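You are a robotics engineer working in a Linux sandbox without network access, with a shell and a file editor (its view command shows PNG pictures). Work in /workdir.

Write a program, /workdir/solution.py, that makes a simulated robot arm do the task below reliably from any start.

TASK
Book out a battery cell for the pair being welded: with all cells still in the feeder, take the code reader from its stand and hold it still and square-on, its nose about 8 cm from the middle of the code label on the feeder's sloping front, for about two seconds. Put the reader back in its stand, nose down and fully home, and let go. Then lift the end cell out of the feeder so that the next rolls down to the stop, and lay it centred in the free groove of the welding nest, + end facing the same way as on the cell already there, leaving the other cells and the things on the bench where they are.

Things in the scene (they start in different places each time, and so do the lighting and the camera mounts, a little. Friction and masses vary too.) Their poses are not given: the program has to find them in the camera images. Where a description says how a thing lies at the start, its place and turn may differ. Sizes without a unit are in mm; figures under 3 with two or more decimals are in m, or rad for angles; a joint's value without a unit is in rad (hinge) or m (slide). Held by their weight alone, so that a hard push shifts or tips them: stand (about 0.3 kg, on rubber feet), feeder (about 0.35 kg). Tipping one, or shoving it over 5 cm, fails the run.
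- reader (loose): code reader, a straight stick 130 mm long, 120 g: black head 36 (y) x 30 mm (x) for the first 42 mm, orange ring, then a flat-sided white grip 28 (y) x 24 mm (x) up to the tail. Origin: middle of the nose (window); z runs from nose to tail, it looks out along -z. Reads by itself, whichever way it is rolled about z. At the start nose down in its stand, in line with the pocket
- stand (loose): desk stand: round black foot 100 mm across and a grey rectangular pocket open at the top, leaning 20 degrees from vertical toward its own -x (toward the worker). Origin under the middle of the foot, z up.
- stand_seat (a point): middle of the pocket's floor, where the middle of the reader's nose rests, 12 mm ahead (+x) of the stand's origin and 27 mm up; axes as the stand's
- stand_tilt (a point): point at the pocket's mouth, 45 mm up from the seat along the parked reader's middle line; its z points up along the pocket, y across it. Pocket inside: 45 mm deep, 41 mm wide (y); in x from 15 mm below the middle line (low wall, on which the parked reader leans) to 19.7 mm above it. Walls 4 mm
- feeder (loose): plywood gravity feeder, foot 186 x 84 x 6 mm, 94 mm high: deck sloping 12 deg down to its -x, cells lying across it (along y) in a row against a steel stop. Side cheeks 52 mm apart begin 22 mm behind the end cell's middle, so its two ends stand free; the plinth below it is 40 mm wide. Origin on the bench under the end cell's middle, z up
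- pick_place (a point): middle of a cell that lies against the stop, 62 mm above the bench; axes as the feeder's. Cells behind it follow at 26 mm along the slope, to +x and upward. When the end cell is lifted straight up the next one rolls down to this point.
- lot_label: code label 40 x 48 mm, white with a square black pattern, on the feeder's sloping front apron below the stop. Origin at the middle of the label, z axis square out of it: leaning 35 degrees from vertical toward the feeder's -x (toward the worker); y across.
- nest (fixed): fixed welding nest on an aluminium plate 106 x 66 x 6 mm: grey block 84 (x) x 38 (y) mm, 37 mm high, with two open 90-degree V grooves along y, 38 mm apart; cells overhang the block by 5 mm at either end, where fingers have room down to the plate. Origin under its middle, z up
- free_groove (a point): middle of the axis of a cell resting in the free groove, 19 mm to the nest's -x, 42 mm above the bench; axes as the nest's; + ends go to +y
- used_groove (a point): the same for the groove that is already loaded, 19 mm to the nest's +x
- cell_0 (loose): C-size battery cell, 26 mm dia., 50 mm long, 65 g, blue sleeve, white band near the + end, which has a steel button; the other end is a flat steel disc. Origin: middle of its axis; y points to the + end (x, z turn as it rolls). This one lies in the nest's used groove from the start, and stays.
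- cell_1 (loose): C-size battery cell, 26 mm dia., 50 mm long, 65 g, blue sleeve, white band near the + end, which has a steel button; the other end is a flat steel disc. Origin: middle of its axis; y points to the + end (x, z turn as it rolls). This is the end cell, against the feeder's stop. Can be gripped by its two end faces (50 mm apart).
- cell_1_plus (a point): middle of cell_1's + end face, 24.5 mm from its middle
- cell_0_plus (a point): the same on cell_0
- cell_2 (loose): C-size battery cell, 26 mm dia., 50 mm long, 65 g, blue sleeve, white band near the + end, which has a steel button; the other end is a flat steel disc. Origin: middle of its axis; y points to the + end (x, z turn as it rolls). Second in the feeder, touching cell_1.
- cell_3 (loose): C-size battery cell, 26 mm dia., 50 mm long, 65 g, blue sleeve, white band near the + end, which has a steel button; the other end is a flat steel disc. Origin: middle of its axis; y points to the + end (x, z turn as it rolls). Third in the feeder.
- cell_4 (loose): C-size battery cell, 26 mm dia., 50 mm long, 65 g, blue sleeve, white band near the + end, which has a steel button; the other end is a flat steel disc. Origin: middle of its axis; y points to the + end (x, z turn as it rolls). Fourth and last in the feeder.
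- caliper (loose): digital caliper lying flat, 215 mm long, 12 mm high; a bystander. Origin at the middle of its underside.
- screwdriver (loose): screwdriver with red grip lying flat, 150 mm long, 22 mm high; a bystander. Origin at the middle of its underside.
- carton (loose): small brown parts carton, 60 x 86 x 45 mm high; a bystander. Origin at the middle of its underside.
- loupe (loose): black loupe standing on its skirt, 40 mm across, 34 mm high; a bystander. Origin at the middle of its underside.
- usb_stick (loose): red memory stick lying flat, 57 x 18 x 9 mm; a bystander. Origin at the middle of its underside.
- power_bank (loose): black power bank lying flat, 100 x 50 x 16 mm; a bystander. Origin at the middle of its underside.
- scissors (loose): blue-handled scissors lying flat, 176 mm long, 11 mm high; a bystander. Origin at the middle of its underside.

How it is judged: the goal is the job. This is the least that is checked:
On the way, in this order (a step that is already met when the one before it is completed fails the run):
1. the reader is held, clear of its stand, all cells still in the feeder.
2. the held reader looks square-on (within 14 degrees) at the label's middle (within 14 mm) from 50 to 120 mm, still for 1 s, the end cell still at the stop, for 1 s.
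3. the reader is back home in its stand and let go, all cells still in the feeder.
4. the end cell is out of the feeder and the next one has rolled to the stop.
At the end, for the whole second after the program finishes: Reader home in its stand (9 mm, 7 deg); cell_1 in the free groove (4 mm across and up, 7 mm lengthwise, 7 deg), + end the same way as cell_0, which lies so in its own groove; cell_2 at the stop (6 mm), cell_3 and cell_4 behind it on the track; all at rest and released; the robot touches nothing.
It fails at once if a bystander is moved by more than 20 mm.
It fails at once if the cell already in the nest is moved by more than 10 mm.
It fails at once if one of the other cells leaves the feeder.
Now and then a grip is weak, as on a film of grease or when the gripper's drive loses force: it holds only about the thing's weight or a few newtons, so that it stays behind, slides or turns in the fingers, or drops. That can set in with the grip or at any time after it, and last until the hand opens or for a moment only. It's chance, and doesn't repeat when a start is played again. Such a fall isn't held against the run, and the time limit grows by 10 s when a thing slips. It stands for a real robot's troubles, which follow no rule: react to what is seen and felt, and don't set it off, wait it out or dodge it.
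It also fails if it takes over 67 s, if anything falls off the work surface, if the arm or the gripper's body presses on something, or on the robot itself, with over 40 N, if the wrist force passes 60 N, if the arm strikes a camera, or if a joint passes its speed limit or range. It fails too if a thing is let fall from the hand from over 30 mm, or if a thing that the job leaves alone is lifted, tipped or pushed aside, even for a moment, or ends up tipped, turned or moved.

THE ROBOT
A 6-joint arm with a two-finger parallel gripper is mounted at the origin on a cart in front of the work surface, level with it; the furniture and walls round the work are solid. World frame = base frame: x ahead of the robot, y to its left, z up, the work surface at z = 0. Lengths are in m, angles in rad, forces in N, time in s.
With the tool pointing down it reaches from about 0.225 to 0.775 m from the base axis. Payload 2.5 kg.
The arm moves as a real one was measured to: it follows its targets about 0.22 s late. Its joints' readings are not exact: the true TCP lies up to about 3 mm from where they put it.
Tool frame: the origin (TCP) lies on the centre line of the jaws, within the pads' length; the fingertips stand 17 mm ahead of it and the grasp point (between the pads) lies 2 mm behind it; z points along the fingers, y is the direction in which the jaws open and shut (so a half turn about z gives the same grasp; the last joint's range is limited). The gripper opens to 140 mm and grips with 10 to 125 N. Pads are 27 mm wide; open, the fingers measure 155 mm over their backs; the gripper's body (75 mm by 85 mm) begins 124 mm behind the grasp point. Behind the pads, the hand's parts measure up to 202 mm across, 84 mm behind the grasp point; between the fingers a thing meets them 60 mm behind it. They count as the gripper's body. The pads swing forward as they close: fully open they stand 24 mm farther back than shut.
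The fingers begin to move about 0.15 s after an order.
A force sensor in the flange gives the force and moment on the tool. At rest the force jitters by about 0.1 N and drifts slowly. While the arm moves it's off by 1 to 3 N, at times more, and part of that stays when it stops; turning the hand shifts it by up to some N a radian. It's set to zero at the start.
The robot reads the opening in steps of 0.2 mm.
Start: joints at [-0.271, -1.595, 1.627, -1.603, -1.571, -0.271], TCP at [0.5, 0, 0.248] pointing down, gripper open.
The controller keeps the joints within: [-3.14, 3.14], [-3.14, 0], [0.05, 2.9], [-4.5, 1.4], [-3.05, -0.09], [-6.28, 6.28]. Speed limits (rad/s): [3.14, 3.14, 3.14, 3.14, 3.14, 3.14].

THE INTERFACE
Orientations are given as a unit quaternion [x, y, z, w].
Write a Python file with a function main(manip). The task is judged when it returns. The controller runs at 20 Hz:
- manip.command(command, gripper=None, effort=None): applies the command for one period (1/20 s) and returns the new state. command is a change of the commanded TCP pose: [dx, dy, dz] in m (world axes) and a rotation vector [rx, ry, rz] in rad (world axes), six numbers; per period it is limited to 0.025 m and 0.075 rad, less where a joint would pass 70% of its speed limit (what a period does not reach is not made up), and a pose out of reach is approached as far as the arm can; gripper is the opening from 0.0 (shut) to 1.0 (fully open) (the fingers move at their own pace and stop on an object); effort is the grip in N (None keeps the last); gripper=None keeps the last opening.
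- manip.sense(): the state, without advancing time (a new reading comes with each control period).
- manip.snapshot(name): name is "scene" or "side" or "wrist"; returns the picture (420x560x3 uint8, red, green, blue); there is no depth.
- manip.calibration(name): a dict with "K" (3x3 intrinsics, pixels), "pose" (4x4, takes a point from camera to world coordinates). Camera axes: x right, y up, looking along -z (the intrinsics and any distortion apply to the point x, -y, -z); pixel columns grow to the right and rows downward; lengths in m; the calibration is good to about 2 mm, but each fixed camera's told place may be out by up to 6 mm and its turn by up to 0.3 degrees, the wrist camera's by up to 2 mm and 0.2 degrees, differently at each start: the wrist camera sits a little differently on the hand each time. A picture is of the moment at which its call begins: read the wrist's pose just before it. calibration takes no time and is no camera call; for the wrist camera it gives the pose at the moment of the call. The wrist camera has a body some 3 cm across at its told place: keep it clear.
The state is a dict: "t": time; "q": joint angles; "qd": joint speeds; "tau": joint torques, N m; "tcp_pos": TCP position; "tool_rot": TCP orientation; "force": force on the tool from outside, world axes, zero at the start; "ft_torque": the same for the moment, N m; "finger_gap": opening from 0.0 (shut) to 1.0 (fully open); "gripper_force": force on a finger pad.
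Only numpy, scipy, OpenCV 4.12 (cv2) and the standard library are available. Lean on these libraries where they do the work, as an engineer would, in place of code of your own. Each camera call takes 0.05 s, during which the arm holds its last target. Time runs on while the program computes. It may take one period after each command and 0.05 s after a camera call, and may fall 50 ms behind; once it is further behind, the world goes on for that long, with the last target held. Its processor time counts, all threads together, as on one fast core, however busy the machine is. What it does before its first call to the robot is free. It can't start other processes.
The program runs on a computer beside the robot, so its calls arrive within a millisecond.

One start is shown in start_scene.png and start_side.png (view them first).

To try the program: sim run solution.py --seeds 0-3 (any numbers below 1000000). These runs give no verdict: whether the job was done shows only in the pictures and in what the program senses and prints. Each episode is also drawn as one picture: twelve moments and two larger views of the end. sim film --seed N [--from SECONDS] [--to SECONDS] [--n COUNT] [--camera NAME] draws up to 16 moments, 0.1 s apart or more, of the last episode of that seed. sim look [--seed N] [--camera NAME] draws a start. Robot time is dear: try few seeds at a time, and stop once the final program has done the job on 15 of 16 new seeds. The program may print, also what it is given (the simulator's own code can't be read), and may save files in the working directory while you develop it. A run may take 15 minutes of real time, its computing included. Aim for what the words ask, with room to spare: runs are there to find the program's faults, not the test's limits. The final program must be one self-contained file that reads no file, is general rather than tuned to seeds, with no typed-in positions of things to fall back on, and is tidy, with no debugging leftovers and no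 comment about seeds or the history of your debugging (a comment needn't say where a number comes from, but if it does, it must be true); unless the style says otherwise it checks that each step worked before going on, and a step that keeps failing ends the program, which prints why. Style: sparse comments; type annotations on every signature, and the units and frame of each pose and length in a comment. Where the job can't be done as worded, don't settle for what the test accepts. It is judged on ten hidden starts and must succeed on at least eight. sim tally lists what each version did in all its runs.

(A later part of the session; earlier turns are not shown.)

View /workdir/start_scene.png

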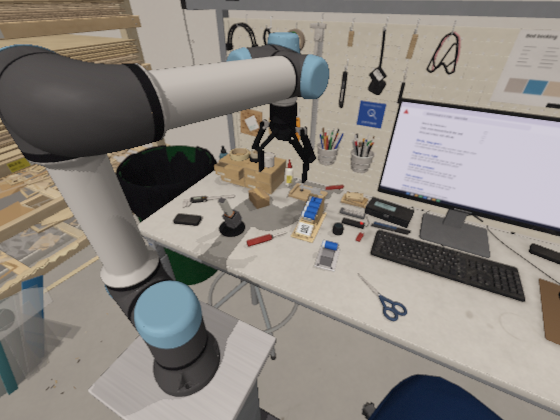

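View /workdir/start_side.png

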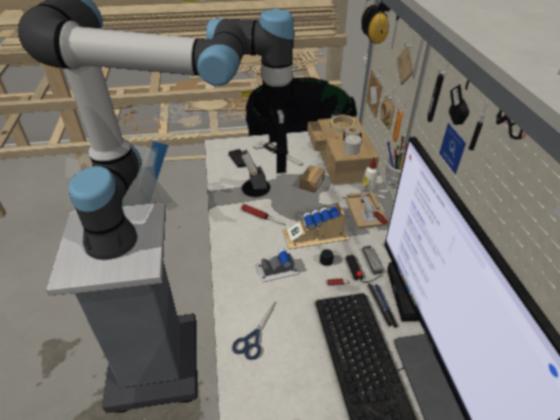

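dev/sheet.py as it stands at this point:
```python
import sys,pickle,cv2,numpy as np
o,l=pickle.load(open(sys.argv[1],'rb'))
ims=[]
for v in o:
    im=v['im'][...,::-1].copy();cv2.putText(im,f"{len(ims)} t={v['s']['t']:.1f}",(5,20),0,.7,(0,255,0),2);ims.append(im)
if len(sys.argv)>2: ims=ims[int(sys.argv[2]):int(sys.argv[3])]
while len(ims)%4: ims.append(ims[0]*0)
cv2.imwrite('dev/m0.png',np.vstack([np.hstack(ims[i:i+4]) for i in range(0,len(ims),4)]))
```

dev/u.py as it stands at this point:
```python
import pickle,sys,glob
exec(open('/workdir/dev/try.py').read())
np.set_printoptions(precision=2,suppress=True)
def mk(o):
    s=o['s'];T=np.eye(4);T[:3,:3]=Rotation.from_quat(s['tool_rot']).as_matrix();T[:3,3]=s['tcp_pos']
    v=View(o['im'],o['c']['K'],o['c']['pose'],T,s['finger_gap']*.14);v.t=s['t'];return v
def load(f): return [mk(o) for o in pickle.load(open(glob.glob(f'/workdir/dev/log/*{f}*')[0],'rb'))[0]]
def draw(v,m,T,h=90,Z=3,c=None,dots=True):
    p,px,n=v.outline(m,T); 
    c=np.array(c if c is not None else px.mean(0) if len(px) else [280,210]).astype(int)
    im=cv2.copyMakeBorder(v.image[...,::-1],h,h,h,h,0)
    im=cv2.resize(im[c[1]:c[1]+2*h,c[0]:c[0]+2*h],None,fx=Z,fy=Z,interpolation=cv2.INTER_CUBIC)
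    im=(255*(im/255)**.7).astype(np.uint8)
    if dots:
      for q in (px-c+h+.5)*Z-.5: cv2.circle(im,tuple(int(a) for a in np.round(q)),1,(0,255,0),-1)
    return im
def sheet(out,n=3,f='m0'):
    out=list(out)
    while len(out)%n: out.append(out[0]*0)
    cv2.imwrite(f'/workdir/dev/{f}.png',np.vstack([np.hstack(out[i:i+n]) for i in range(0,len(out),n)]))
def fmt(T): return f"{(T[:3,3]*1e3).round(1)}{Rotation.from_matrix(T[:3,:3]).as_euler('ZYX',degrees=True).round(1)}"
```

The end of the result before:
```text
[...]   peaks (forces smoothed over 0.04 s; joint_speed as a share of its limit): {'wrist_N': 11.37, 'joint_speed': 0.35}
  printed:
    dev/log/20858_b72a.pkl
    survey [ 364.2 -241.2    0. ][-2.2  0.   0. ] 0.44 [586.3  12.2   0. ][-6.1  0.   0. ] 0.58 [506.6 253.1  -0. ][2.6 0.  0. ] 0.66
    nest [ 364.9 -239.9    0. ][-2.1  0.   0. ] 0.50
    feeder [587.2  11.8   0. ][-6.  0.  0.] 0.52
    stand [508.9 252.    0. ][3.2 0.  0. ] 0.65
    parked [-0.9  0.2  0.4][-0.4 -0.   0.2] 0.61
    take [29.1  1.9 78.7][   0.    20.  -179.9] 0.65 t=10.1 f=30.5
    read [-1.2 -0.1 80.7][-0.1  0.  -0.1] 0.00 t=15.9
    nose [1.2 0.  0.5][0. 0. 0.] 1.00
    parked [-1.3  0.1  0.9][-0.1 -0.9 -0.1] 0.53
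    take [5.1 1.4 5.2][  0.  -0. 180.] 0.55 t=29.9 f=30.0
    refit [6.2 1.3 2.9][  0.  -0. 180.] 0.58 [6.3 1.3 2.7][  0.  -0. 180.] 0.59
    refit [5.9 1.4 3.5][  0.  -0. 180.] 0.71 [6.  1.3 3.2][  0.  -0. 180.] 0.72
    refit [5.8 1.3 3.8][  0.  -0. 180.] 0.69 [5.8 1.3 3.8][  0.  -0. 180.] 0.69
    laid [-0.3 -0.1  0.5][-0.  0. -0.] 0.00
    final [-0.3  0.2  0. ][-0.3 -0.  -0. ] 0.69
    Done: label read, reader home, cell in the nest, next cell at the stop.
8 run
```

```bash
cd /workdir; cat > dev/inj.py <<'E'
_cmd=_M.command
def _c(s,c,gripper=None,effort=None):
    st=s.m.sense();g=st['finger_gap']*140
    if not hasattr(s,'t0') and abs(g-W)<1 and st['gripper_force']>20: s.t0=st['t'];s.n=0
    if hasattr(s,'t0') and st['t']>s.t0+DT and s.n<=N:
        s.n+=1; gripper=(W+EX)/140 if s.n<=N else 0.0
        if s.n==1: print('INJECT',st['t'])
    return _cmd(s,c,gripper,effort)
_M.command=_c
E
cat > dev/inj.sh <<'E'
# name seed W DT N EX
cd /workdir; (cat dev/try.py; echo "W,DT,N,EX=$3,$4,$5,$6"; cat dev/inj.py) > dev/inj_$1.py; sim run dev/inj_$1.py --seeds $2 > dev/inj_$1.txt 2>&1
E
sh dev/inj.sh A 16 27.5 3.0 8 6 & sh dev/inj.sh B 19 27.5 4.6 8 6 & sh dev/inj.sh C 22 27.5 3.0 2 1.5 & sh dev/inj.sh D 17 47.6 3.0 8 6 & wait; grep -v -E "survey" -h dev/inj_[ABCD].txt
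```

```text
seed 16: ran (21.48 s, 0.68 s of it while the program computed)
  peaks (forces smoothed over 0.04 s; joint_speed as a share of its limit): {'wrist_N': 1.98, 'joint_speed': 0.43}
  printed:
    dev/log/21006_97e3.pkl
    nest [ 509.5 -168.1    0. ][17.3  0.   0. ] 0.41
    feeder [572.4 -27.6   0. ][0.5 0.  0. ] 0.53
    stand [445.1 174.6   0. ][-0.1  0.   0. ] 0.61
    updated [0. 0. 0.][0. 0. 0.] 0.56
    parked [-1.2 -0.1  0.3][ 0.1  0.1 -0. ] 0.59
    take [29.2  1.3 78.7][  0.  20. 180.] 0.65 t=9.2 f=30.4
    INJECT 12.0833
    Setback at 12.7 s: the thing slipped out of the hand
    updated [-0.2 -0.1  0. ][-0.  0.  0.] 0.62
    parked [ 0.3 -0.7 -0.1][180.   -0.2  -0.5] 0.17
    spot [0. 0. 0.][0. 0. 0.] 0.00
    spot [0. 0. 0.][0. 0. 0.] 0.00
    spot [0. 0. 0.][0. 0. 0.] 0.00
    spot [0. 0. 0.][0. 0. 0.] 0.00
    Stopped: could not find the fallen reader.
seed 16 drawn, picture: /workdir/pics/film_20_16.png
1 run
seed 19: ran (29.39 s, 1.54 s of it while the program computed)
  peaks (forces smoothed over 0.04 s; joint_speed as a share of its limit): {'wrist_N': 2.25, 'joint_speed': 0.58}
  printed:
    dev/log/21006_5ab1.pkl
    nest [ 445.  -198.4    0. ][-10.9   0.    0. ] 0.44
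    feeder [523.2 -42.6   0. ][-13.6   0.    0. ] 0.56
    stand [424.9 127.6   0. ][-6.8  0.   0. ] 0.62
    updated [0.2 0.  0. ][-0.4  0.   0. ] 0.57
    parked [-0.9 -0.1  0.3][ 0.1 -0.1  0.1] 0.61
    take [28.7  0.4 79. ][  -0.    19.9 -179.9] 0.67 t=9.1 f=30.1
    updated [0.8 0.  0. ][0.2 0.  0. ] 0.56
    INJECT 13.5917
    refit [19.6  0.5 83.1][  -0.    15.3 -180. ] 0.65 [19.4  0.5 82.9][  -0.    15.2 -180. ] 0.69
    The thing moved in the fingers by 13.7 s.
    read [-11.    0.2  80. ][-0.2  4.8 -0.2] 1.00 t=13.7
    Setback at 14.7 s: the thing slipped out of the hand
    updated [-0.2  0.   0. ][0. 0. 0.] 0.61
    parked [ 0.1 -1.1  0. ][-0.   0.   0.5] 0.08
    spot [376.8 -38.4  12.4][-102.7   -0.8   95.7] 0.53
    tri [381.1 -34.2   9.8][  63.6   88.  -105.8] 0.38 [380.6 -38.1  11. ][  57.6   86.2 -109. ] 0.35
    Setback at 25.1 s: the fingers closed to 23 mm instead of 28 mm
    Stopped: the arm cannot reach its target.
seed 19 drawn, picture: /workdir/pics/film_22_19.png
1 run
seed 22: ran (46.46 s, 1.01 s of it while the program computed)
  peaks (forces smoothed over 0.04 s; joint_speed as a share of its limit): {'wrist_N': 15.27, 'joint_speed': 0.35}
  printed:
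    dev/log/21006_635b.pkl
    nest [508.8 138.3   0. ][7.6 0.  0. ] 0.41
    feeder [575.7 -12.4   0. ][14.5  0.   0. ] 0.56
    stand [ 499.  -191.7    0. ][10.5  0.   0. ] 0.64
    updated [ 0.1 -0.   0. ][0.4 0.  0. ] 0.58
    parked [-1.1 -0.1  0.3][-0.1  0.  -0.2] 0.62
    take [28.8  1.7 79.1][   0.    19.9 -180. ] 0.67 t=9.0 f=30.3
    INJECT 11.8667
    refit [26.8  2.5 84.9][  -0.   21. -180.] 0.17 [ 12.   -0.  123.9][   0.    15.2 -180. ] 0.62
    The thing moved in the fingers by 12.4 s.
    updated [0.7 0.3 0. ][0.1 0.  0. ] 0.55
    read [-32.    1.2  44.1][-0.2  4.8 -0.1] 1.00 t=12.4
    updated [0. 0. 0.][-0.2  0.   0. ] 0.63
    nose [ 1.9 -0.3  6.9][0. 0. 0.] 1.00
    updated [-0.  0.  0.][-0.1  0.   0. ] 0.63
    nose [ 1.9 -0.3  6.9][0. 0. 0.] 1.00
    updated [-0. -0. -0.][0.1 0.  0. ] 0.62
    nose [ 1.9 -0.2  6.9][0. 0. 0.] 1.00
    updated [ 0. -0.  0.][-0.  0.  0.] 0.63
    nose [ 1.9 -0.4  6.9][0. 0. 0.] 1.00
    updated [0. 0. 0.][0.1 0.  0. ] 0.63
    nose [ 1.9 -0.3  6.9][0. 0. 0.] 1.00
    updated [-0. -0.  0.][-0.  0.  0.] 0.62
    nose [ 1.8 -0.3  6.9][0. 0. 0.] 1.00
    updated [0.1 0.  0. ][-0.  0.  0.] 0.63
    Stopped: the reader would not go into its stand.
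seed 22 drawn, picture: /workdir/pics/film_21_22.png
1 run
seed 17: ran (64.08 s, 1.32 s of it while the program computed)
  peaks (forces smoothed over 0.04 s; joint_speed as a share of its limit): {'wrist_N': 14.17, 'joint_speed': 0.44}
  printed:
    dev/log/21006_f10d.pkl
    nest [ 502.1 -229.3   -0. ][4.7 0.  0. ] 0.51
    feeder [551.6 -54.6   0. ][-3.2  0.   0. ] 0.55
    stand [414.3 197.    0. ][5.3 0.  0. ] 0.66
    updated [ 0.1 -0.   0. ][0.1 0.  0. ] 0.62
    parked [-0.6  0.3  0.3][-0.  -0.2  0.2] 0.61
    take [28.8  1.4 78.7][  -0.    19.9 -179.9] 0.66 t=9.6 f=3.6
    refit [32.7  0.7 79.6][  -0.    21.4 -179.9] 0.33 [33.4  1.2 95.8][  -0.    19.3 -179.9] 0.67
    The thing moved in the fingers by 10.3 s.
    refit [31.2  1.3 91.5][  -0.    19.3 -179.9] 0.60 [31.3  1.3 90.9][  -0.    19.3 -180. ] 0.67
    The thing moved in the fingers by 12.9 s.
    nose [-0.5 -0.1  1.6][0. 0. 0.] 0.00
    updated [-0. -0.  0.][-0.  0.  0.] 0.63
    parked [-1.  -0.   0.3][-0.1  0.2  0.1] 0.60
    take [29.   1.5 79. ][ -0.   19.9 180. ] 0.67 t=18.2 f=29.8
    updated [ 1.1  0.  -0. ][0.1 0.  0. ] 0.56
    read [-1.1  0.2 80.6][-0.1  0.  -0.1] 0.00 t=24.0
    updated [0.3 0.1 0. ][-0.1  0.   0. ] 0.63
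    nose [ 1.1 -0.   0.4][0. 0. 0.] 1.00
    updated [-0.4 -0.1  0. ][0. 0. 0.] 0.63
    parked [-1.4  0.1  0.7][ 0.  -0.8 -0. ] 0.55
    updated [-0.9 -0.1  0. ][-0.1  0.   0. ] 0.49
    take [4.7 0.9 5.1][  -0.   -0. -180.] 0.51 t=38.2 f=30.0
    refit [5.9 0.7 2.7][  -0.   -0. -180.] 0.59 [5.9 0.7 2.5][  -0.   -0. -180.] 0.59
    refit [5.8 0.7 2.9][  0.  -0. 180.] 0.62 [5.8 0.7 2.9][  0.  -0. 180.] 0.62
    INJECT 41.0417
    Setback at 41.7 s: the thing slipped out of the hand
    updated [-1. -0.  0.][0. 0. 0.] 0.47
    spot [ 369.8 -202.2   11.5][-70.2   0.    1.3] 0.66
    tri [ 371.1 -202.2   16.9][-71.2   0.1   1.4] 0.70 [ 371.  -201.8   14.5][-71.3   0.1   1.4] 0.68
    take [-0.7  0.8  7.3][  0.  -0. 180.] 0.70 t=53.0 f=29.9
    refit [-0.9  0.8  7.4][  0.  -0. 180.] 0.65 [-0.8  0.7  7.1][  0.  -0. 180.] 0.66
    updated [ 0.5 -0.   0. ][0. 0. 0.] 0.50
    laid [ 0.1 -0.   1.9][ 0. -0. -0.] 0.00
    updated [-0.5 -0.   0. ][0. 0. 0.] 0.42
    final [0.1 0.2 0. ][-0.4 -0.  -0. ] 0.68
    Done: label read, reader home, cell in the nest, next cell at the stop.
seed 17 drawn, picture: /workdir/pics/film_23_17.png
1 run
```

```bash
cd /workdir; python3 dev/sheet.py dev/log/21006_97e3.pkl 8 13; cp dev/m0.png dev/m1.png; python3 dev/sheet.py dev/log/21006_5ab1.pkl 11 20; python3 -c "
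import cv2,numpy as np
cv2.imwrite('dev/m0.png',np.vstack([cv2.imread('dev/m1.png'),cv2.imread('dev/m0.png')]))"
```

View /workdir/dev/m0.png

View /workdir/pics/film_20_16.png

View /workdir/pics/film_22_19.png

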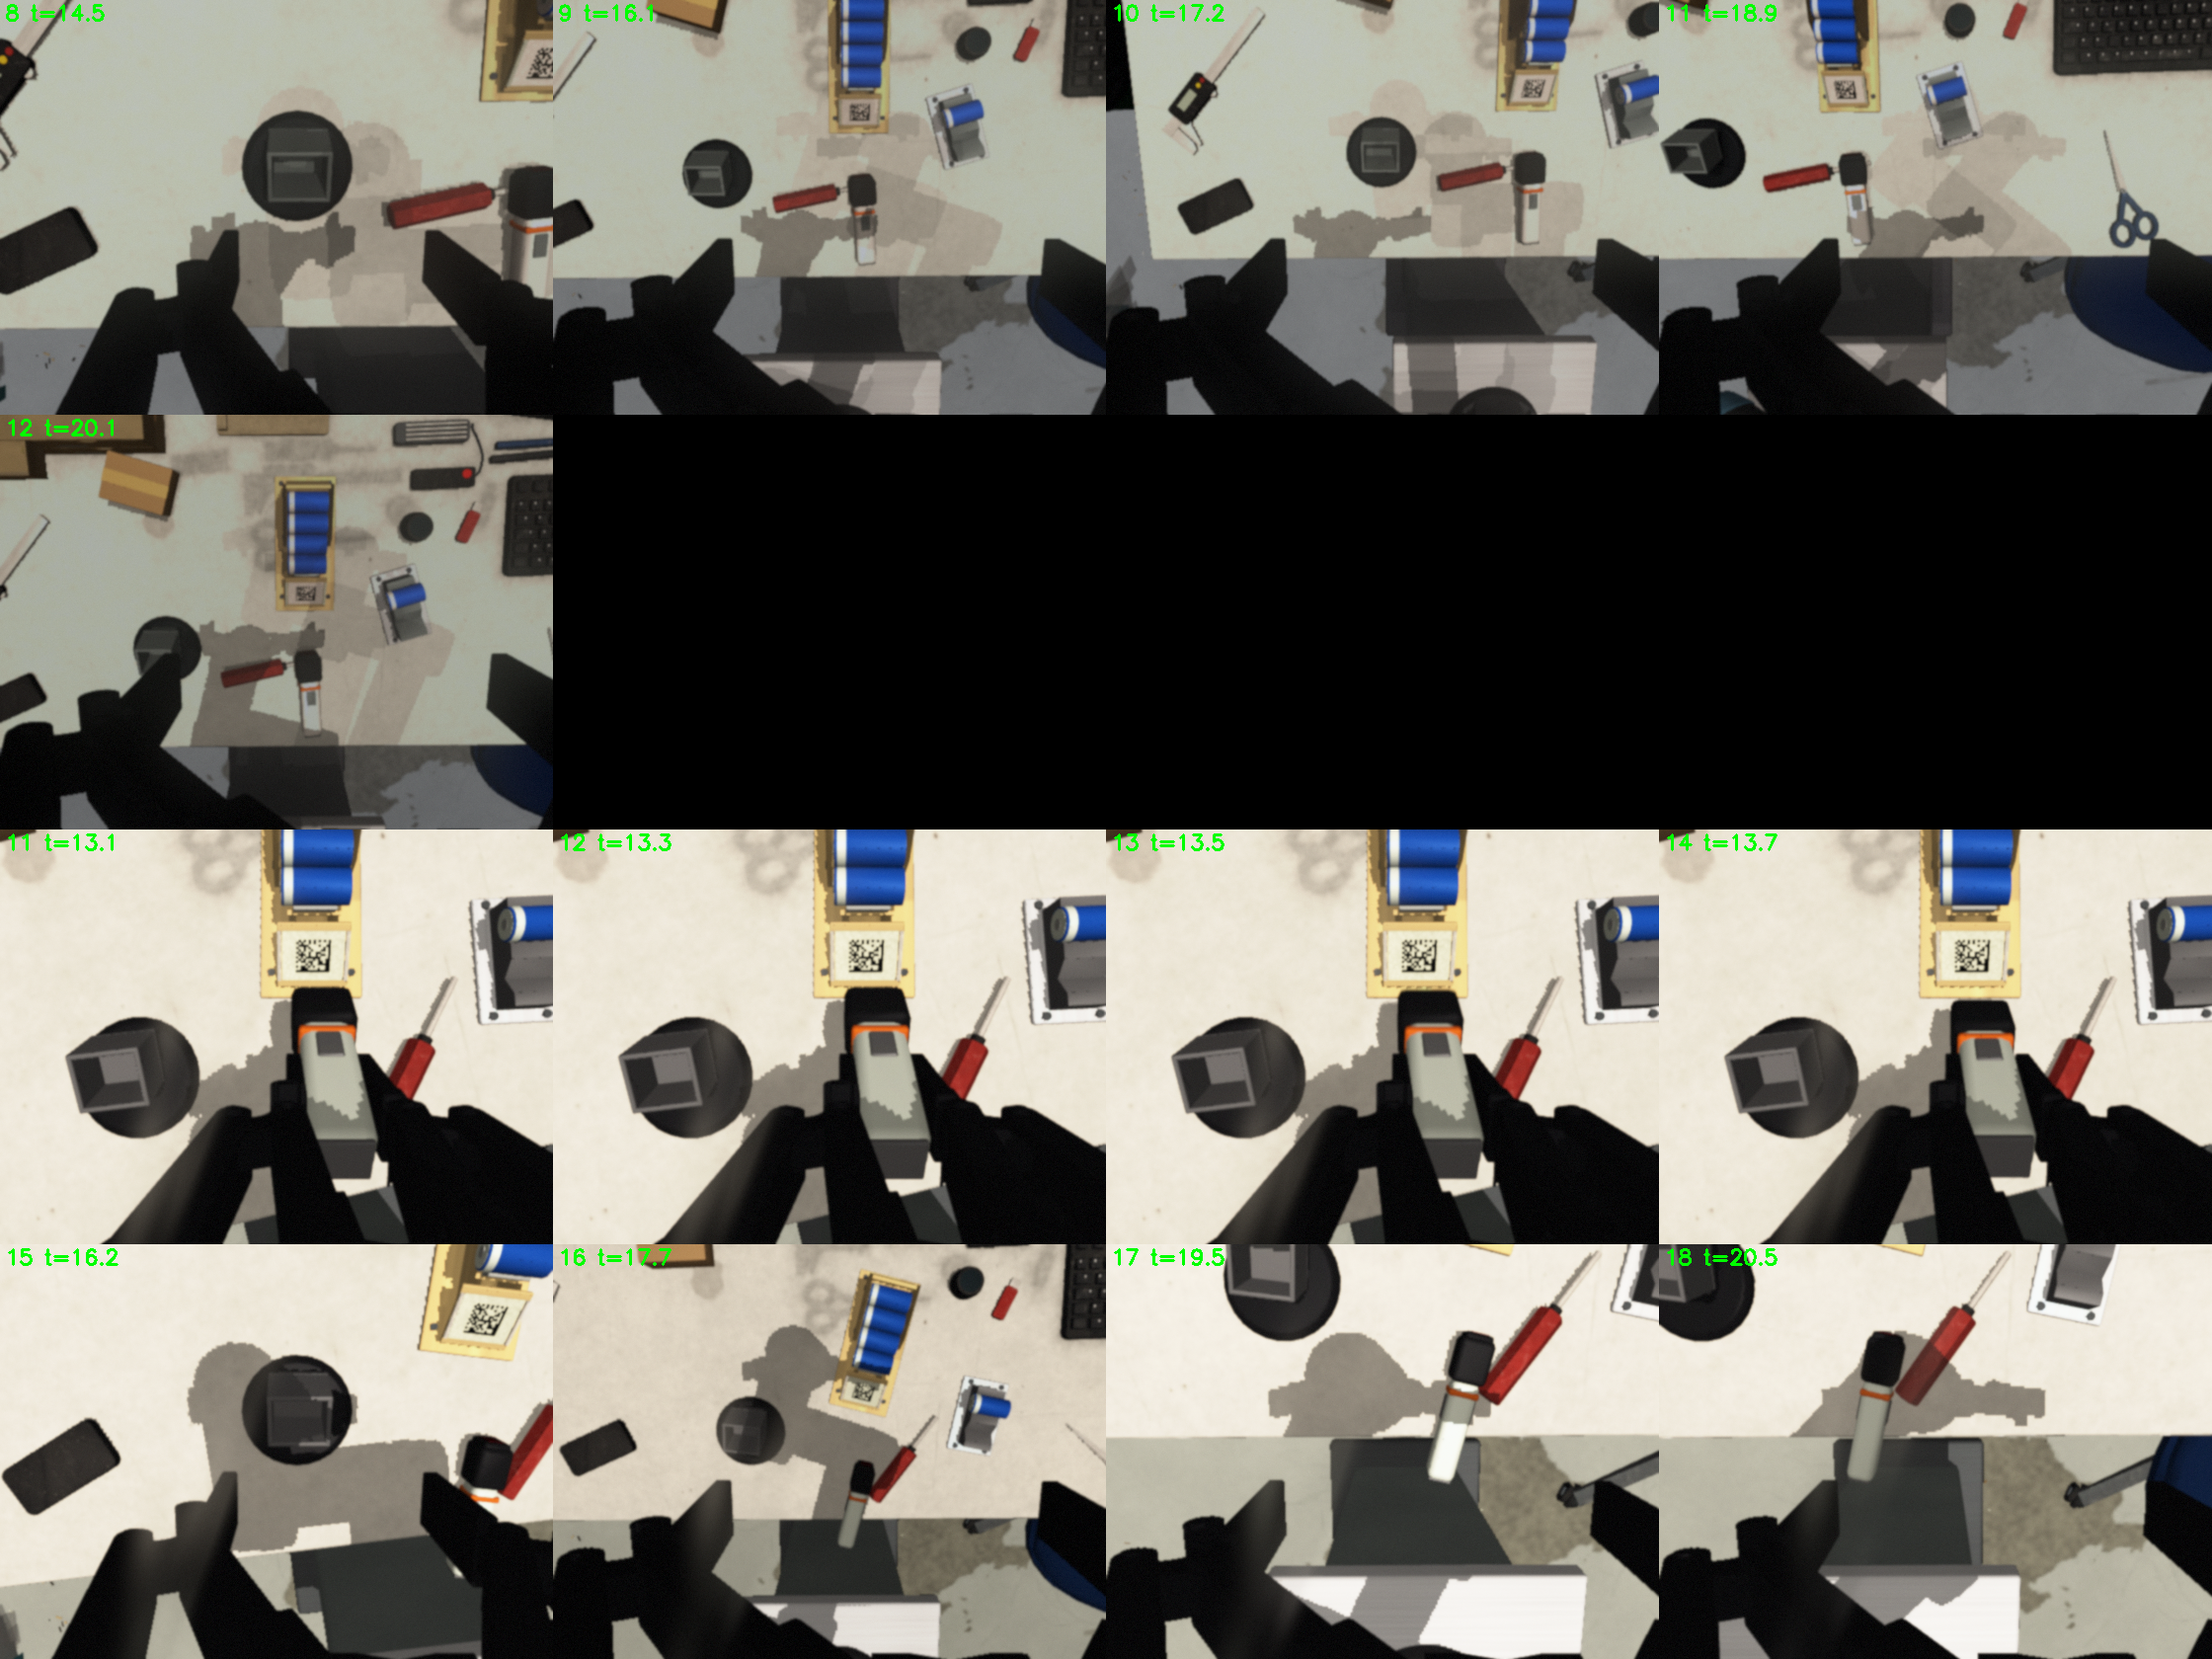

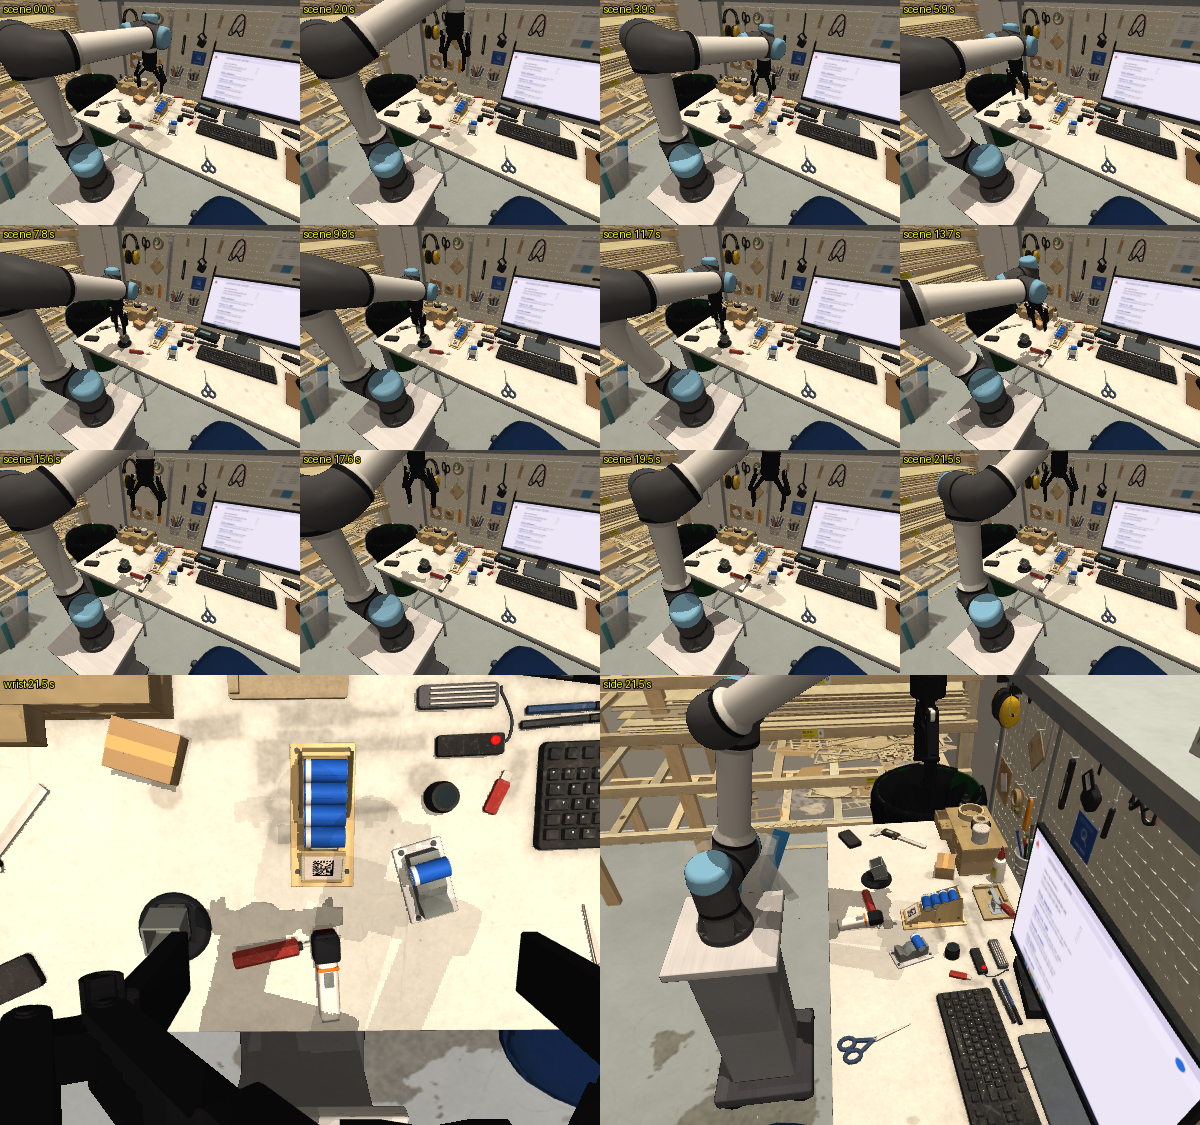

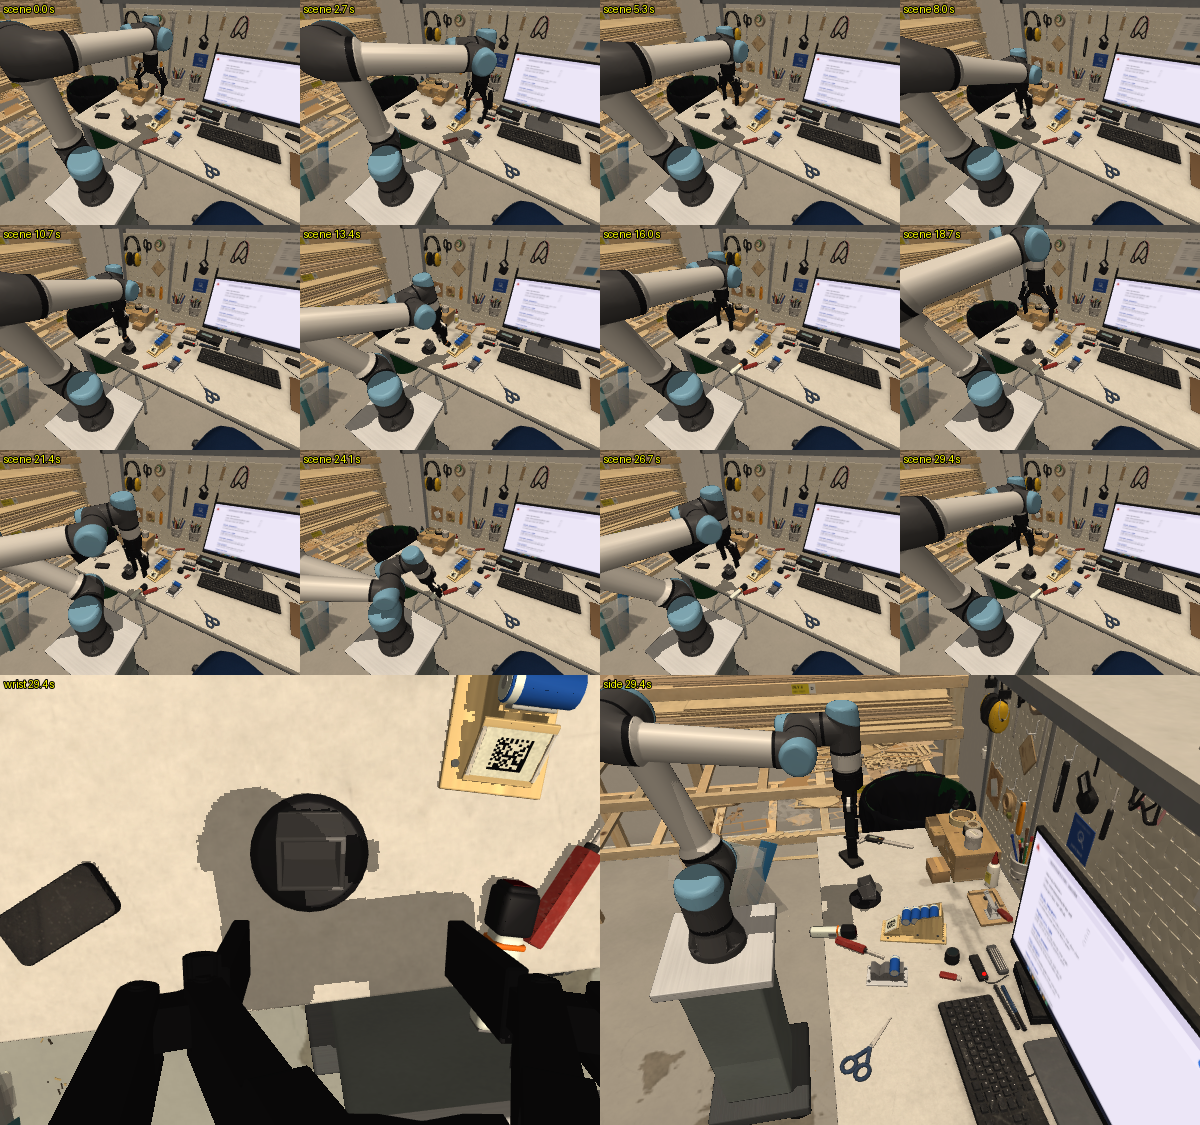

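```bash
cd /workdir; python3 - <<'E'
import pickle,numpy as np
np.set_printoptions(precision=2,suppress=True,linewidth=170)
o,l=pickle.load(open('dev/log/21006_5ab1.pkl','rb'))
for i,s in enumerate(l):
    if 12.6<s['t']<14.2 or (20.5<s['t']<29 and i%6==0): print(round(s['t'],2),s['tcp_pos']*1e3,s['q'],s['force'],round(s['finger_gap']*140,1),round(s['gripper_force'],1))
o,l=pickle.load(open('dev/log/21006_f10d.pkl','rb'))
for i,s in enumerate(l):
    if 9<s['t']<13.5 and i%2: print(round(s['t'],2),s['tcp_pos']*1e3,s['force'],round(s['finger_gap']*140,1),round(s['gripper_force'],1))
E
cat > dev/t6.py <<'E'
from u import *
A=load('97e3');B=load('5ab1')
for v,c in((A[9],(313,205)),(B[16],(309,258)),(B[17],(359,152))):
    print(v.hsv[c[1]-5:c[1]+6,c[0]].tolist())
out=[]
for v in (A[9],A[10],A[12],B[16],B[17],B[18]):
    im=v.image[...,::-1].copy();im[cv2.inRange(v.hsv,(4,115,60),(14,255,255))>0]=(255,0,255);out.append(im)
sheet(out)
E
python3 dev/t6.py
```

View /workdir/dev/m0.png

```text
12.64 [390.8   -9.85 164.76] [-0.42 -2.07  2.28 -2.04 -1.53 -0.17] [ 0.49  0.38 -1.9 ] 27.6 29.7
12.69 [390.8   -9.91 164.76] [-0.42 -2.07  2.28 -2.04 -1.53 -0.17] [ 0.32  0.43 -1.96] 27.6 29.7
12.79 [390.8   -9.97 164.75] [-0.42 -2.07  2.28 -2.04 -1.53 -0.17] [ 0.41  0.33 -1.61] 27.6 29.7
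12.84 [390.8   -9.98 164.75] [-0.42 -2.07  2.28 -2.04 -1.53 -0.17] [ 0.37  0.53 -1.64] 27.6 29.7
12.89 [390.8   -9.99 164.74] [-0.42 -2.07  2.28 -2.04 -1.53 -0.17] [ 0.5   0.4  -1.72] 27.6 29.7
12.99 [390.8  -10.   164.74] [-0.42 -2.07  2.28 -2.04 -1.53 -0.17] [ 0.43  0.7  -1.87] 27.6 29.7
13.04 [390.8  -10.   164.74] [-0.42 -2.07  2.28 -2.04 -1.53 -0.17] [ 0.41  0.6  -1.64] 27.6 29.7
13.09 [390.8  -10.   164.74] [-0.42 -2.07  2.28 -2.04 -1.53 -0.17] [ 0.21  0.72 -1.7 ] 27.6 29.7
13.19 [390.8  -10.01 164.74] [-0.42 -2.07  2.28 -2.04 -1.53 -0.17] [ 0.19  0.48 -1.83] 27.6 29.7
13.24 [390.8  -10.01 164.75] [-0.42 -2.07  2.28 -2.04 -1.53 -0.17] [ 0.49  0.74 -1.48] 27.6 29.7
13.29 [390.8  -10.01 164.74] [-0.42 -2.07  2.28 -2.04 -1.53 -0.17] [ 0.21  0.26 -1.34] 27.6 29.7
13.39 [390.8  -10.01 164.75] [-0.42 -2.07  2.28 -2.04 -1.53 -0.17] [ 0.54  0.66 -1.61] 27.6 29.7
13.44 [390.8  -10.01 164.74] [-0.42 -2.07  2.28 -2.04 -1.53 -0.17] [ 0.4   0.56 -1.84] 27.6 29.7
13.49 [390.81 -10.02 164.75] [-0.42 -2.07  2.28 -2.04 -1.53 -0.17] [ 0.37  0.53 -1.25] 27.6 29.7
13.59 [390.8  -10.   164.73] [-0.42 -2.07  2.28 -2.04 -1.53 -0.17] [ 0.19  0.69 -1.65] 27.6 32.3
13.64 [390.81 -10.01 164.74] [-0.42 -2.07  2.28 -2.04 -1.53 -0.17] [ 0.36  0.58 -1.72] 27.6 32.3
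13.69 [390.81 -10.01 164.75] [-0.42 -2.07  2.28 -2.04 -1.53 -0.17] [ 0.19  0.74 -1.82] 27.6 32.3
14.15 [390.89 -10.04 164.86] [-0.42 -2.07  2.28 -2.04 -1.53 -0.17] [ 0.35  0.65 -0.35] 33.5 0.0
21.14 [ 293.95 -100.53  209.26] [-0.8  -2.12  2.1  -1.57 -1.55 -0.78] [ 1.05 -0.94 -0.04] 117.6 0.0
21.44 [297.43 -48.88 204.36] [-0.84 -2.37  2.25 -1.61 -1.4  -0.67] [-1.15 -0.34 -1.09] 52.1 0.0
21.74 [301.37 -23.29 172.66] [-0.86 -2.54  2.41 -1.69 -1.32 -0.6 ] [ 0.36 -0.79  1.4 ] 51.9 0.0
22.04 [301.9  -20.53 103.47] [-0.86 -2.57  2.59 -1.85 -1.32 -0.59] [-0.04  0.67  0.7 ] 51.9 0.0
22.34 [301.6  -19.94  67.01] [-0.86 -2.56  2.68 -1.95 -1.32 -0.59] [ 0.18  0.08 -0.92] 51.9 0.0
22.64 [301.52 -19.83  61.6 ] [-0.86 -2.55  2.7  -1.97 -1.32 -0.59] [ 0.33 -0.17  0.08] 51.9 0.0
22.94 [301.55 -19.86  56.24] [-0.86 -2.55  2.71 -1.99 -1.32 -0.59] [0.48 0.41 0.42] 51.9 0.0
23.24 [301.55 -19.86  46.67] [-0.86 -2.54  2.74 -2.02 -1.32 -0.59] [ 0.79 -0.04  0.53] 51.9 0.0
23.54 [301.56 -19.87  36.71] [-0.86 -2.53  2.76 -2.06 -1.32 -0.59] [-0.12 -0.17  0.03] 51.9 0.0
23.84 [301.51 -19.82  27.98] [-0.86 -2.51  2.78 -2.1  -1.32 -0.59] [ 0.32 -0.41  0.06] 51.9 0.0
24.14 [301.52 -19.83  26.32] [-0.86 -2.51  2.79 -2.1  -1.32 -0.59] [ 0.45  0.1  -0.2 ] 42.0 0.0
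24.44 [301.52 -19.82  26.19] [-0.86 -2.51  2.79 -2.1  -1.32 -0.59] [ 0.38  0.44 -0.19] 27.1 0.0
24.74 [301.63 -19.88  26.31] [-0.86 -2.51  2.79 -2.1  -1.32 -0.59] [0.29 0.38 1.68] 22.9 30.6
25.04 [301.52 -19.83  26.18] [-0.86 -2.51  2.79 -2.1  -1.32 -0.59] [0.45 0.22 0.3 ] 48.0 0.0
25.34 [301.52 -19.82  26.18] [-0.86 -2.51  2.79 -2.1  -1.32 -0.59] [0.46 0.11 0.32] 48.0 0.0
25.64 [301.5  -19.8   35.27] [-0.86 -2.52  2.76 -2.07 -1.32 -0.59] [-0.04 -0.32 -1.6 ] 48.0 0.0
25.94 [302.51 -20.97  96.44] [-0.86 -2.56  2.61 -1.87 -1.32 -0.59] [ 0.06  0.46 -0.89] 48.0 0.0
26.24 [302.28 -20.69 172.02] [-0.86 -2.55  2.42 -1.69 -1.32 -0.59] [ 0.94 -0.23  0.4 ] 48.0 0.0
26.54 [311.06  -5.97 199.57] [-0.7  -2.44  2.32 -1.7  -1.38 -0.44] [-1.54 -1.31 -0.23] 82.9 0.0
26.84 [368.4   68.63 211.92] [-0.22 -2.01  2.07 -1.74 -1.53 -0.05] [ 2.01  2.13 -0.32] 90.1 0.0
27.14 [397.81 111.33 210.28] [-0.06 -1.82  1.92 -1.69 -1.57  0.07] [ 0.37  0.28 -0.86] 90.1 0.0
27.44 [400.51 115.74 209.96] [-0.05 -1.8   1.91 -1.68 -1.57  0.08] [0.63 0.14 0.1 ] 90.1 0.0
27.74 [400.68 116.04 209.92] [-0.05 -1.8   1.91 -1.68 -1.57  0.08] [ 0.44  0.36 -0.34] 90.1 0.0
28.04 [400.7  116.07 209.92] [-0.05 -1.8   1.91 -1.68 -1.57  0.08] [ 0.62  0.53 -0.28] 90.1 0.0
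9.07 [396.72 195.35 105.98] [-0.04  0.27  0.39] 32.1 0.0
9.18 [396.73 195.38 105.97] [-0.21  0.82  0.48] 29.0 0.2
9.28 [396.75 195.35 106.  ] [-0.71  0.77  1.62] 27.6 30.2
9.38 [396.76 195.35 106.01] [-0.53  0.58  1.33] 27.6 30.2
9.47 [396.74 195.36 105.98] [0.04 0.66 0.36] 27.9 9.0
9.57 [396.74 195.36 105.96] [-0.07  0.95  0.54] 27.9 3.6
9.72 [396.68 195.35 106.02] [-0.32  0.53 -0.17] 27.9 3.5
9.82 [396.12 195.38 107.61] [-0.01 -0.46 -0.41] 27.9 3.4
9.93 [394.81 195.62 112.54] [ 0.45 -0.07 -0.1 ] 27.9 3.0
10.03 [393.41 195.97 118.35] [-0.79 -0.15  1.02] 27.9 2.6
10.12 [392.45 196.16 121.91] [-0.08  0.03 -0.02] 27.9 3.4
10.22 [391.93 196.24 123.56] [-0.06  0.09 -0.17] 27.9 3.5
10.32 [391.68 196.27 124.28] [-0.04  0.03 -0.2 ] 27.9 3.5
10.79 [391.47 196.27 124.86] [ 0.08 -0.28 -0.48] 27.9 3.5
10.89 [391.43 196.2  125.77] [-0.48 -0.51 -0.12] 27.9 3.5
10.99 [391.42 196.18 126.73] [-0.2  -0.45 -0.37] 27.9 3.5
11.09 [391.39 196.16 127.22] [ 0.37  0.26 -0.28] 27.9 3.5
11.19 [391.41 196.15 127.43] [ 0.21 -0.05 -0.4 ] 27.9 3.5
11.29 [391.45 196.15 127.34] [ 0.14 -0.09  0.16] 27.9 3.6
11.39 [391.57 196.15 127.01] [-0.23 -0.44  0.21] 27.9 3.6
11.49 [391.71 196.17 126.55] [-0.2  -0.38  0.52] 27.9 3.6
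11.59 [391.87 196.18 126.03] [-0.04 -0.27  0.53] 27.9 3.7
11.69 [392.03 196.2  125.49] [-0.17 -0.28  0.42] 27.9 3.7
11.79 [392.2  196.21 124.94] [-0.01 -0.57  0.87] 27.9 3.8
11.89 [392.37 196.23 124.39] [ 0.43 -0.29  0.74] 27.9 3.9
11.99 [392.53 196.24 123.82] [-0.01 -0.68  1.07] 27.9 3.9
12.09 [392.71 196.26 123.28] [ 0.05 -0.39  1.3 ] 27.9 4.0
12.19 [392.87 196.27 122.72] [-0.18 -0.37  1.23] 27.9 4.0
12.29 [393.03 196.29 122.16] [-0.16 -0.16  1.31] 27.9 3.6
12.39 [393.2 196.3 121.6] [-0.41 -0.17  1.16] 27.9 3.6
12.49 [393.37 196.32 121.05] [-0.57 -0.03  0.98] 27.9 3.6
12.59 [393.54 196.33 120.49] [-0.46 -0.28  0.88] 27.9 3.6
12.69 [393.71 196.35 119.94] [-0.47 -0.17  1.02] 27.9 3.6
12.79 [393.84 196.36 119.46] [-0.55 -0.42  1.19] 27.9 3.6
12.89 [393.92 196.37 119.21] [-0.52 -0.41  0.78] 27.9 3.6
13.34 [393.98 196.37 119.01] [-0.38 -0.54  0.75] 27.9 3.6
13.44 [393.98 196.37 119.  ] [-0.35 -0.56  0.77] 27.9 3.6
[[20, 35, 44], [0, 28, 45], [18, 31, 41], [30, 24, 43], [15, 37, 41], [20, 37, 41], [10, 36, 42], [17, 50, 46], [15, 40, 77], [14, 40, 126], [14, 42, 162]]
[[28, 30, 109], [26, 33, 124], [27, 37, 125], [16, 64, 127], [12, 122, 125], [10, 183, 120], [9, 172, 120], [11, 107, 121], [17, 56, 124], [26, 34, 128], [30, 26, 127]]
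[[26, 18, 196], [14, 55, 176], [9, 126, 160], [10, 198, 156], [10, 211, 158], [11, 219, 150], [10, 197, 145], [11, 128, 146], [15, 66, 150], [23, 38, 159], [30, 24, 160]]
```

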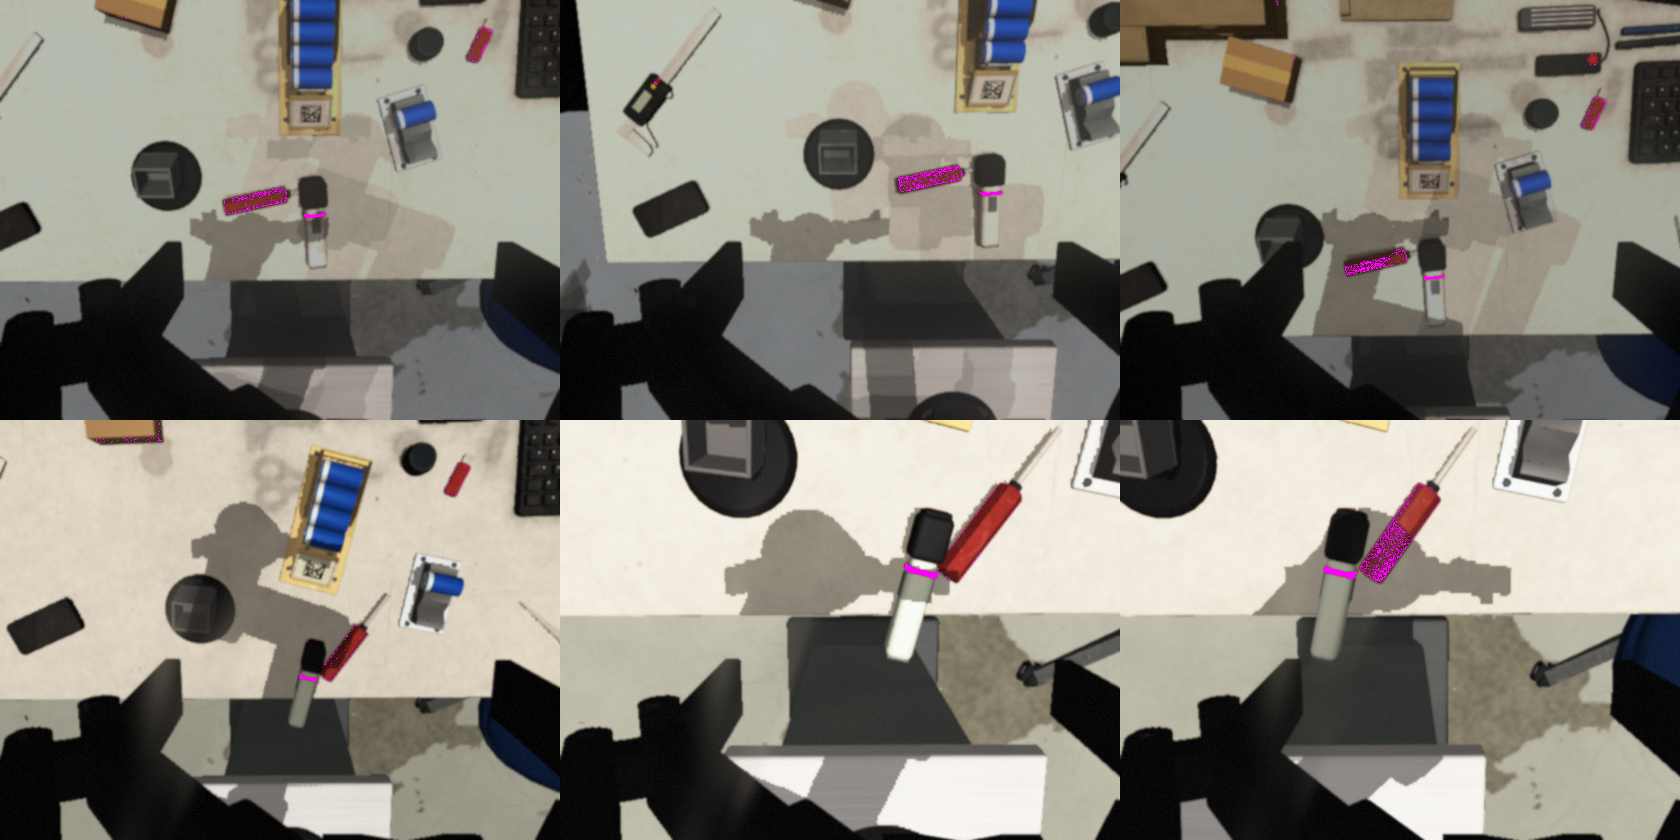

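```bash
cd /workdir; cat > dev/t6.py <<'E'
from u import *
A=load('97e3');B=load('5ab1')
for f in sorted(glob.glob('dev/log/2[01][05678]*.pkl')):
    try: V=load(f.split('/')[-1])
    except: continue
    v=[v for v in V if .02<v.gap<.03][:1]
    if v:
        h=v[0].hsv[190:240,270:360].reshape(-1,3);h=h[(h[:,1]>175)&(h[:,0]<25)&(h[:,2]>40)];print(np.percentile(h[:,0],[5,50,95]),np.percentile(h[:,1:],50,axis=0),end=';')
o=pickle.load(open('dev/d1.pkl','rb'))[0]
def ray(k,p):
    c=o[k]['c'];d=np.linalg.inv(c['K'])@[*p,1];d=c['pose'][:3,:3]@(d*[1,-1,-1]);return c['pose'][:3,3],d/norm(d)
def tri(a,b):
    M=[(np.eye(3)-np.outer(d,d),o_) for o_,d in(ray(0,a),ray(1,b))];return np.linalg.solve(sum(m for m,_ in M),sum(m@x for m,x in M))
print('\nmonitor',tri((398,80),(416,130)),tri((375,175),(388,252)))
out=[]
for v in (A[9],A[10],B[16],B[17],B[18]):
    v.orange=cv2.inRange(v.hsv,(7,120,45),(14,255,255))
    T,m=spot_reader(v);print(fmt(T),m);out.append(draw(v,READER,T))
out.append(draw(B[18],READER,T,dots=False))
sheet(out)
E
OMP_NUM_THREADS=1 python3 dev/t6.py
```

View /workdir/dev/m0.png

```text
[ 9. 11. 11.] [219. 189.];[ 9. 11. 13.] [205. 187.];[ 9. 10. 11.] [223. 142.];[ 8.3 10.  11. ] [212. 171.];[ 9. 10. 11.] [218. 128.];[ 9. 10. 10.] [217. 117.];[ 9. 10. 11.] [220. 203.];[ 9. 10. 10.] [209. 154.];[10. 11. 12.] [207. 124.];[ 9. 12. 14.] [216. 230.];[ 9. 10. 11.] [222.5 130. ];[ 9. 10. 10.] [220. 189.];[ 9. 10. 11.] [219. 127.];[ 9. 10. 11.] [222. 130.];[ 9.  9. 10.] [208. 146.];[ 8. 10. 11.] [219. 202.];
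monitor [ 0.73 -0.28  0.46] [ 0.72 -0.29  0.14]
[442.8 -29.5  28.9][  39.8   83.5 -144. ] 0.5135713467087668
[444.2 -31.1  12.9][   9.8   86.1 -173.2] 0.43920586046267607
[376.8 -38.5  11.8][-102.7   -0.8   95.5] 0.5286688644657587
[381.5 -36.   15.3][-101.4   -0.9   92.1] 0.4593900675828956
[379.8 -38.2  18.3][-103.7    0.    96.1] 0.5023081146764049
```

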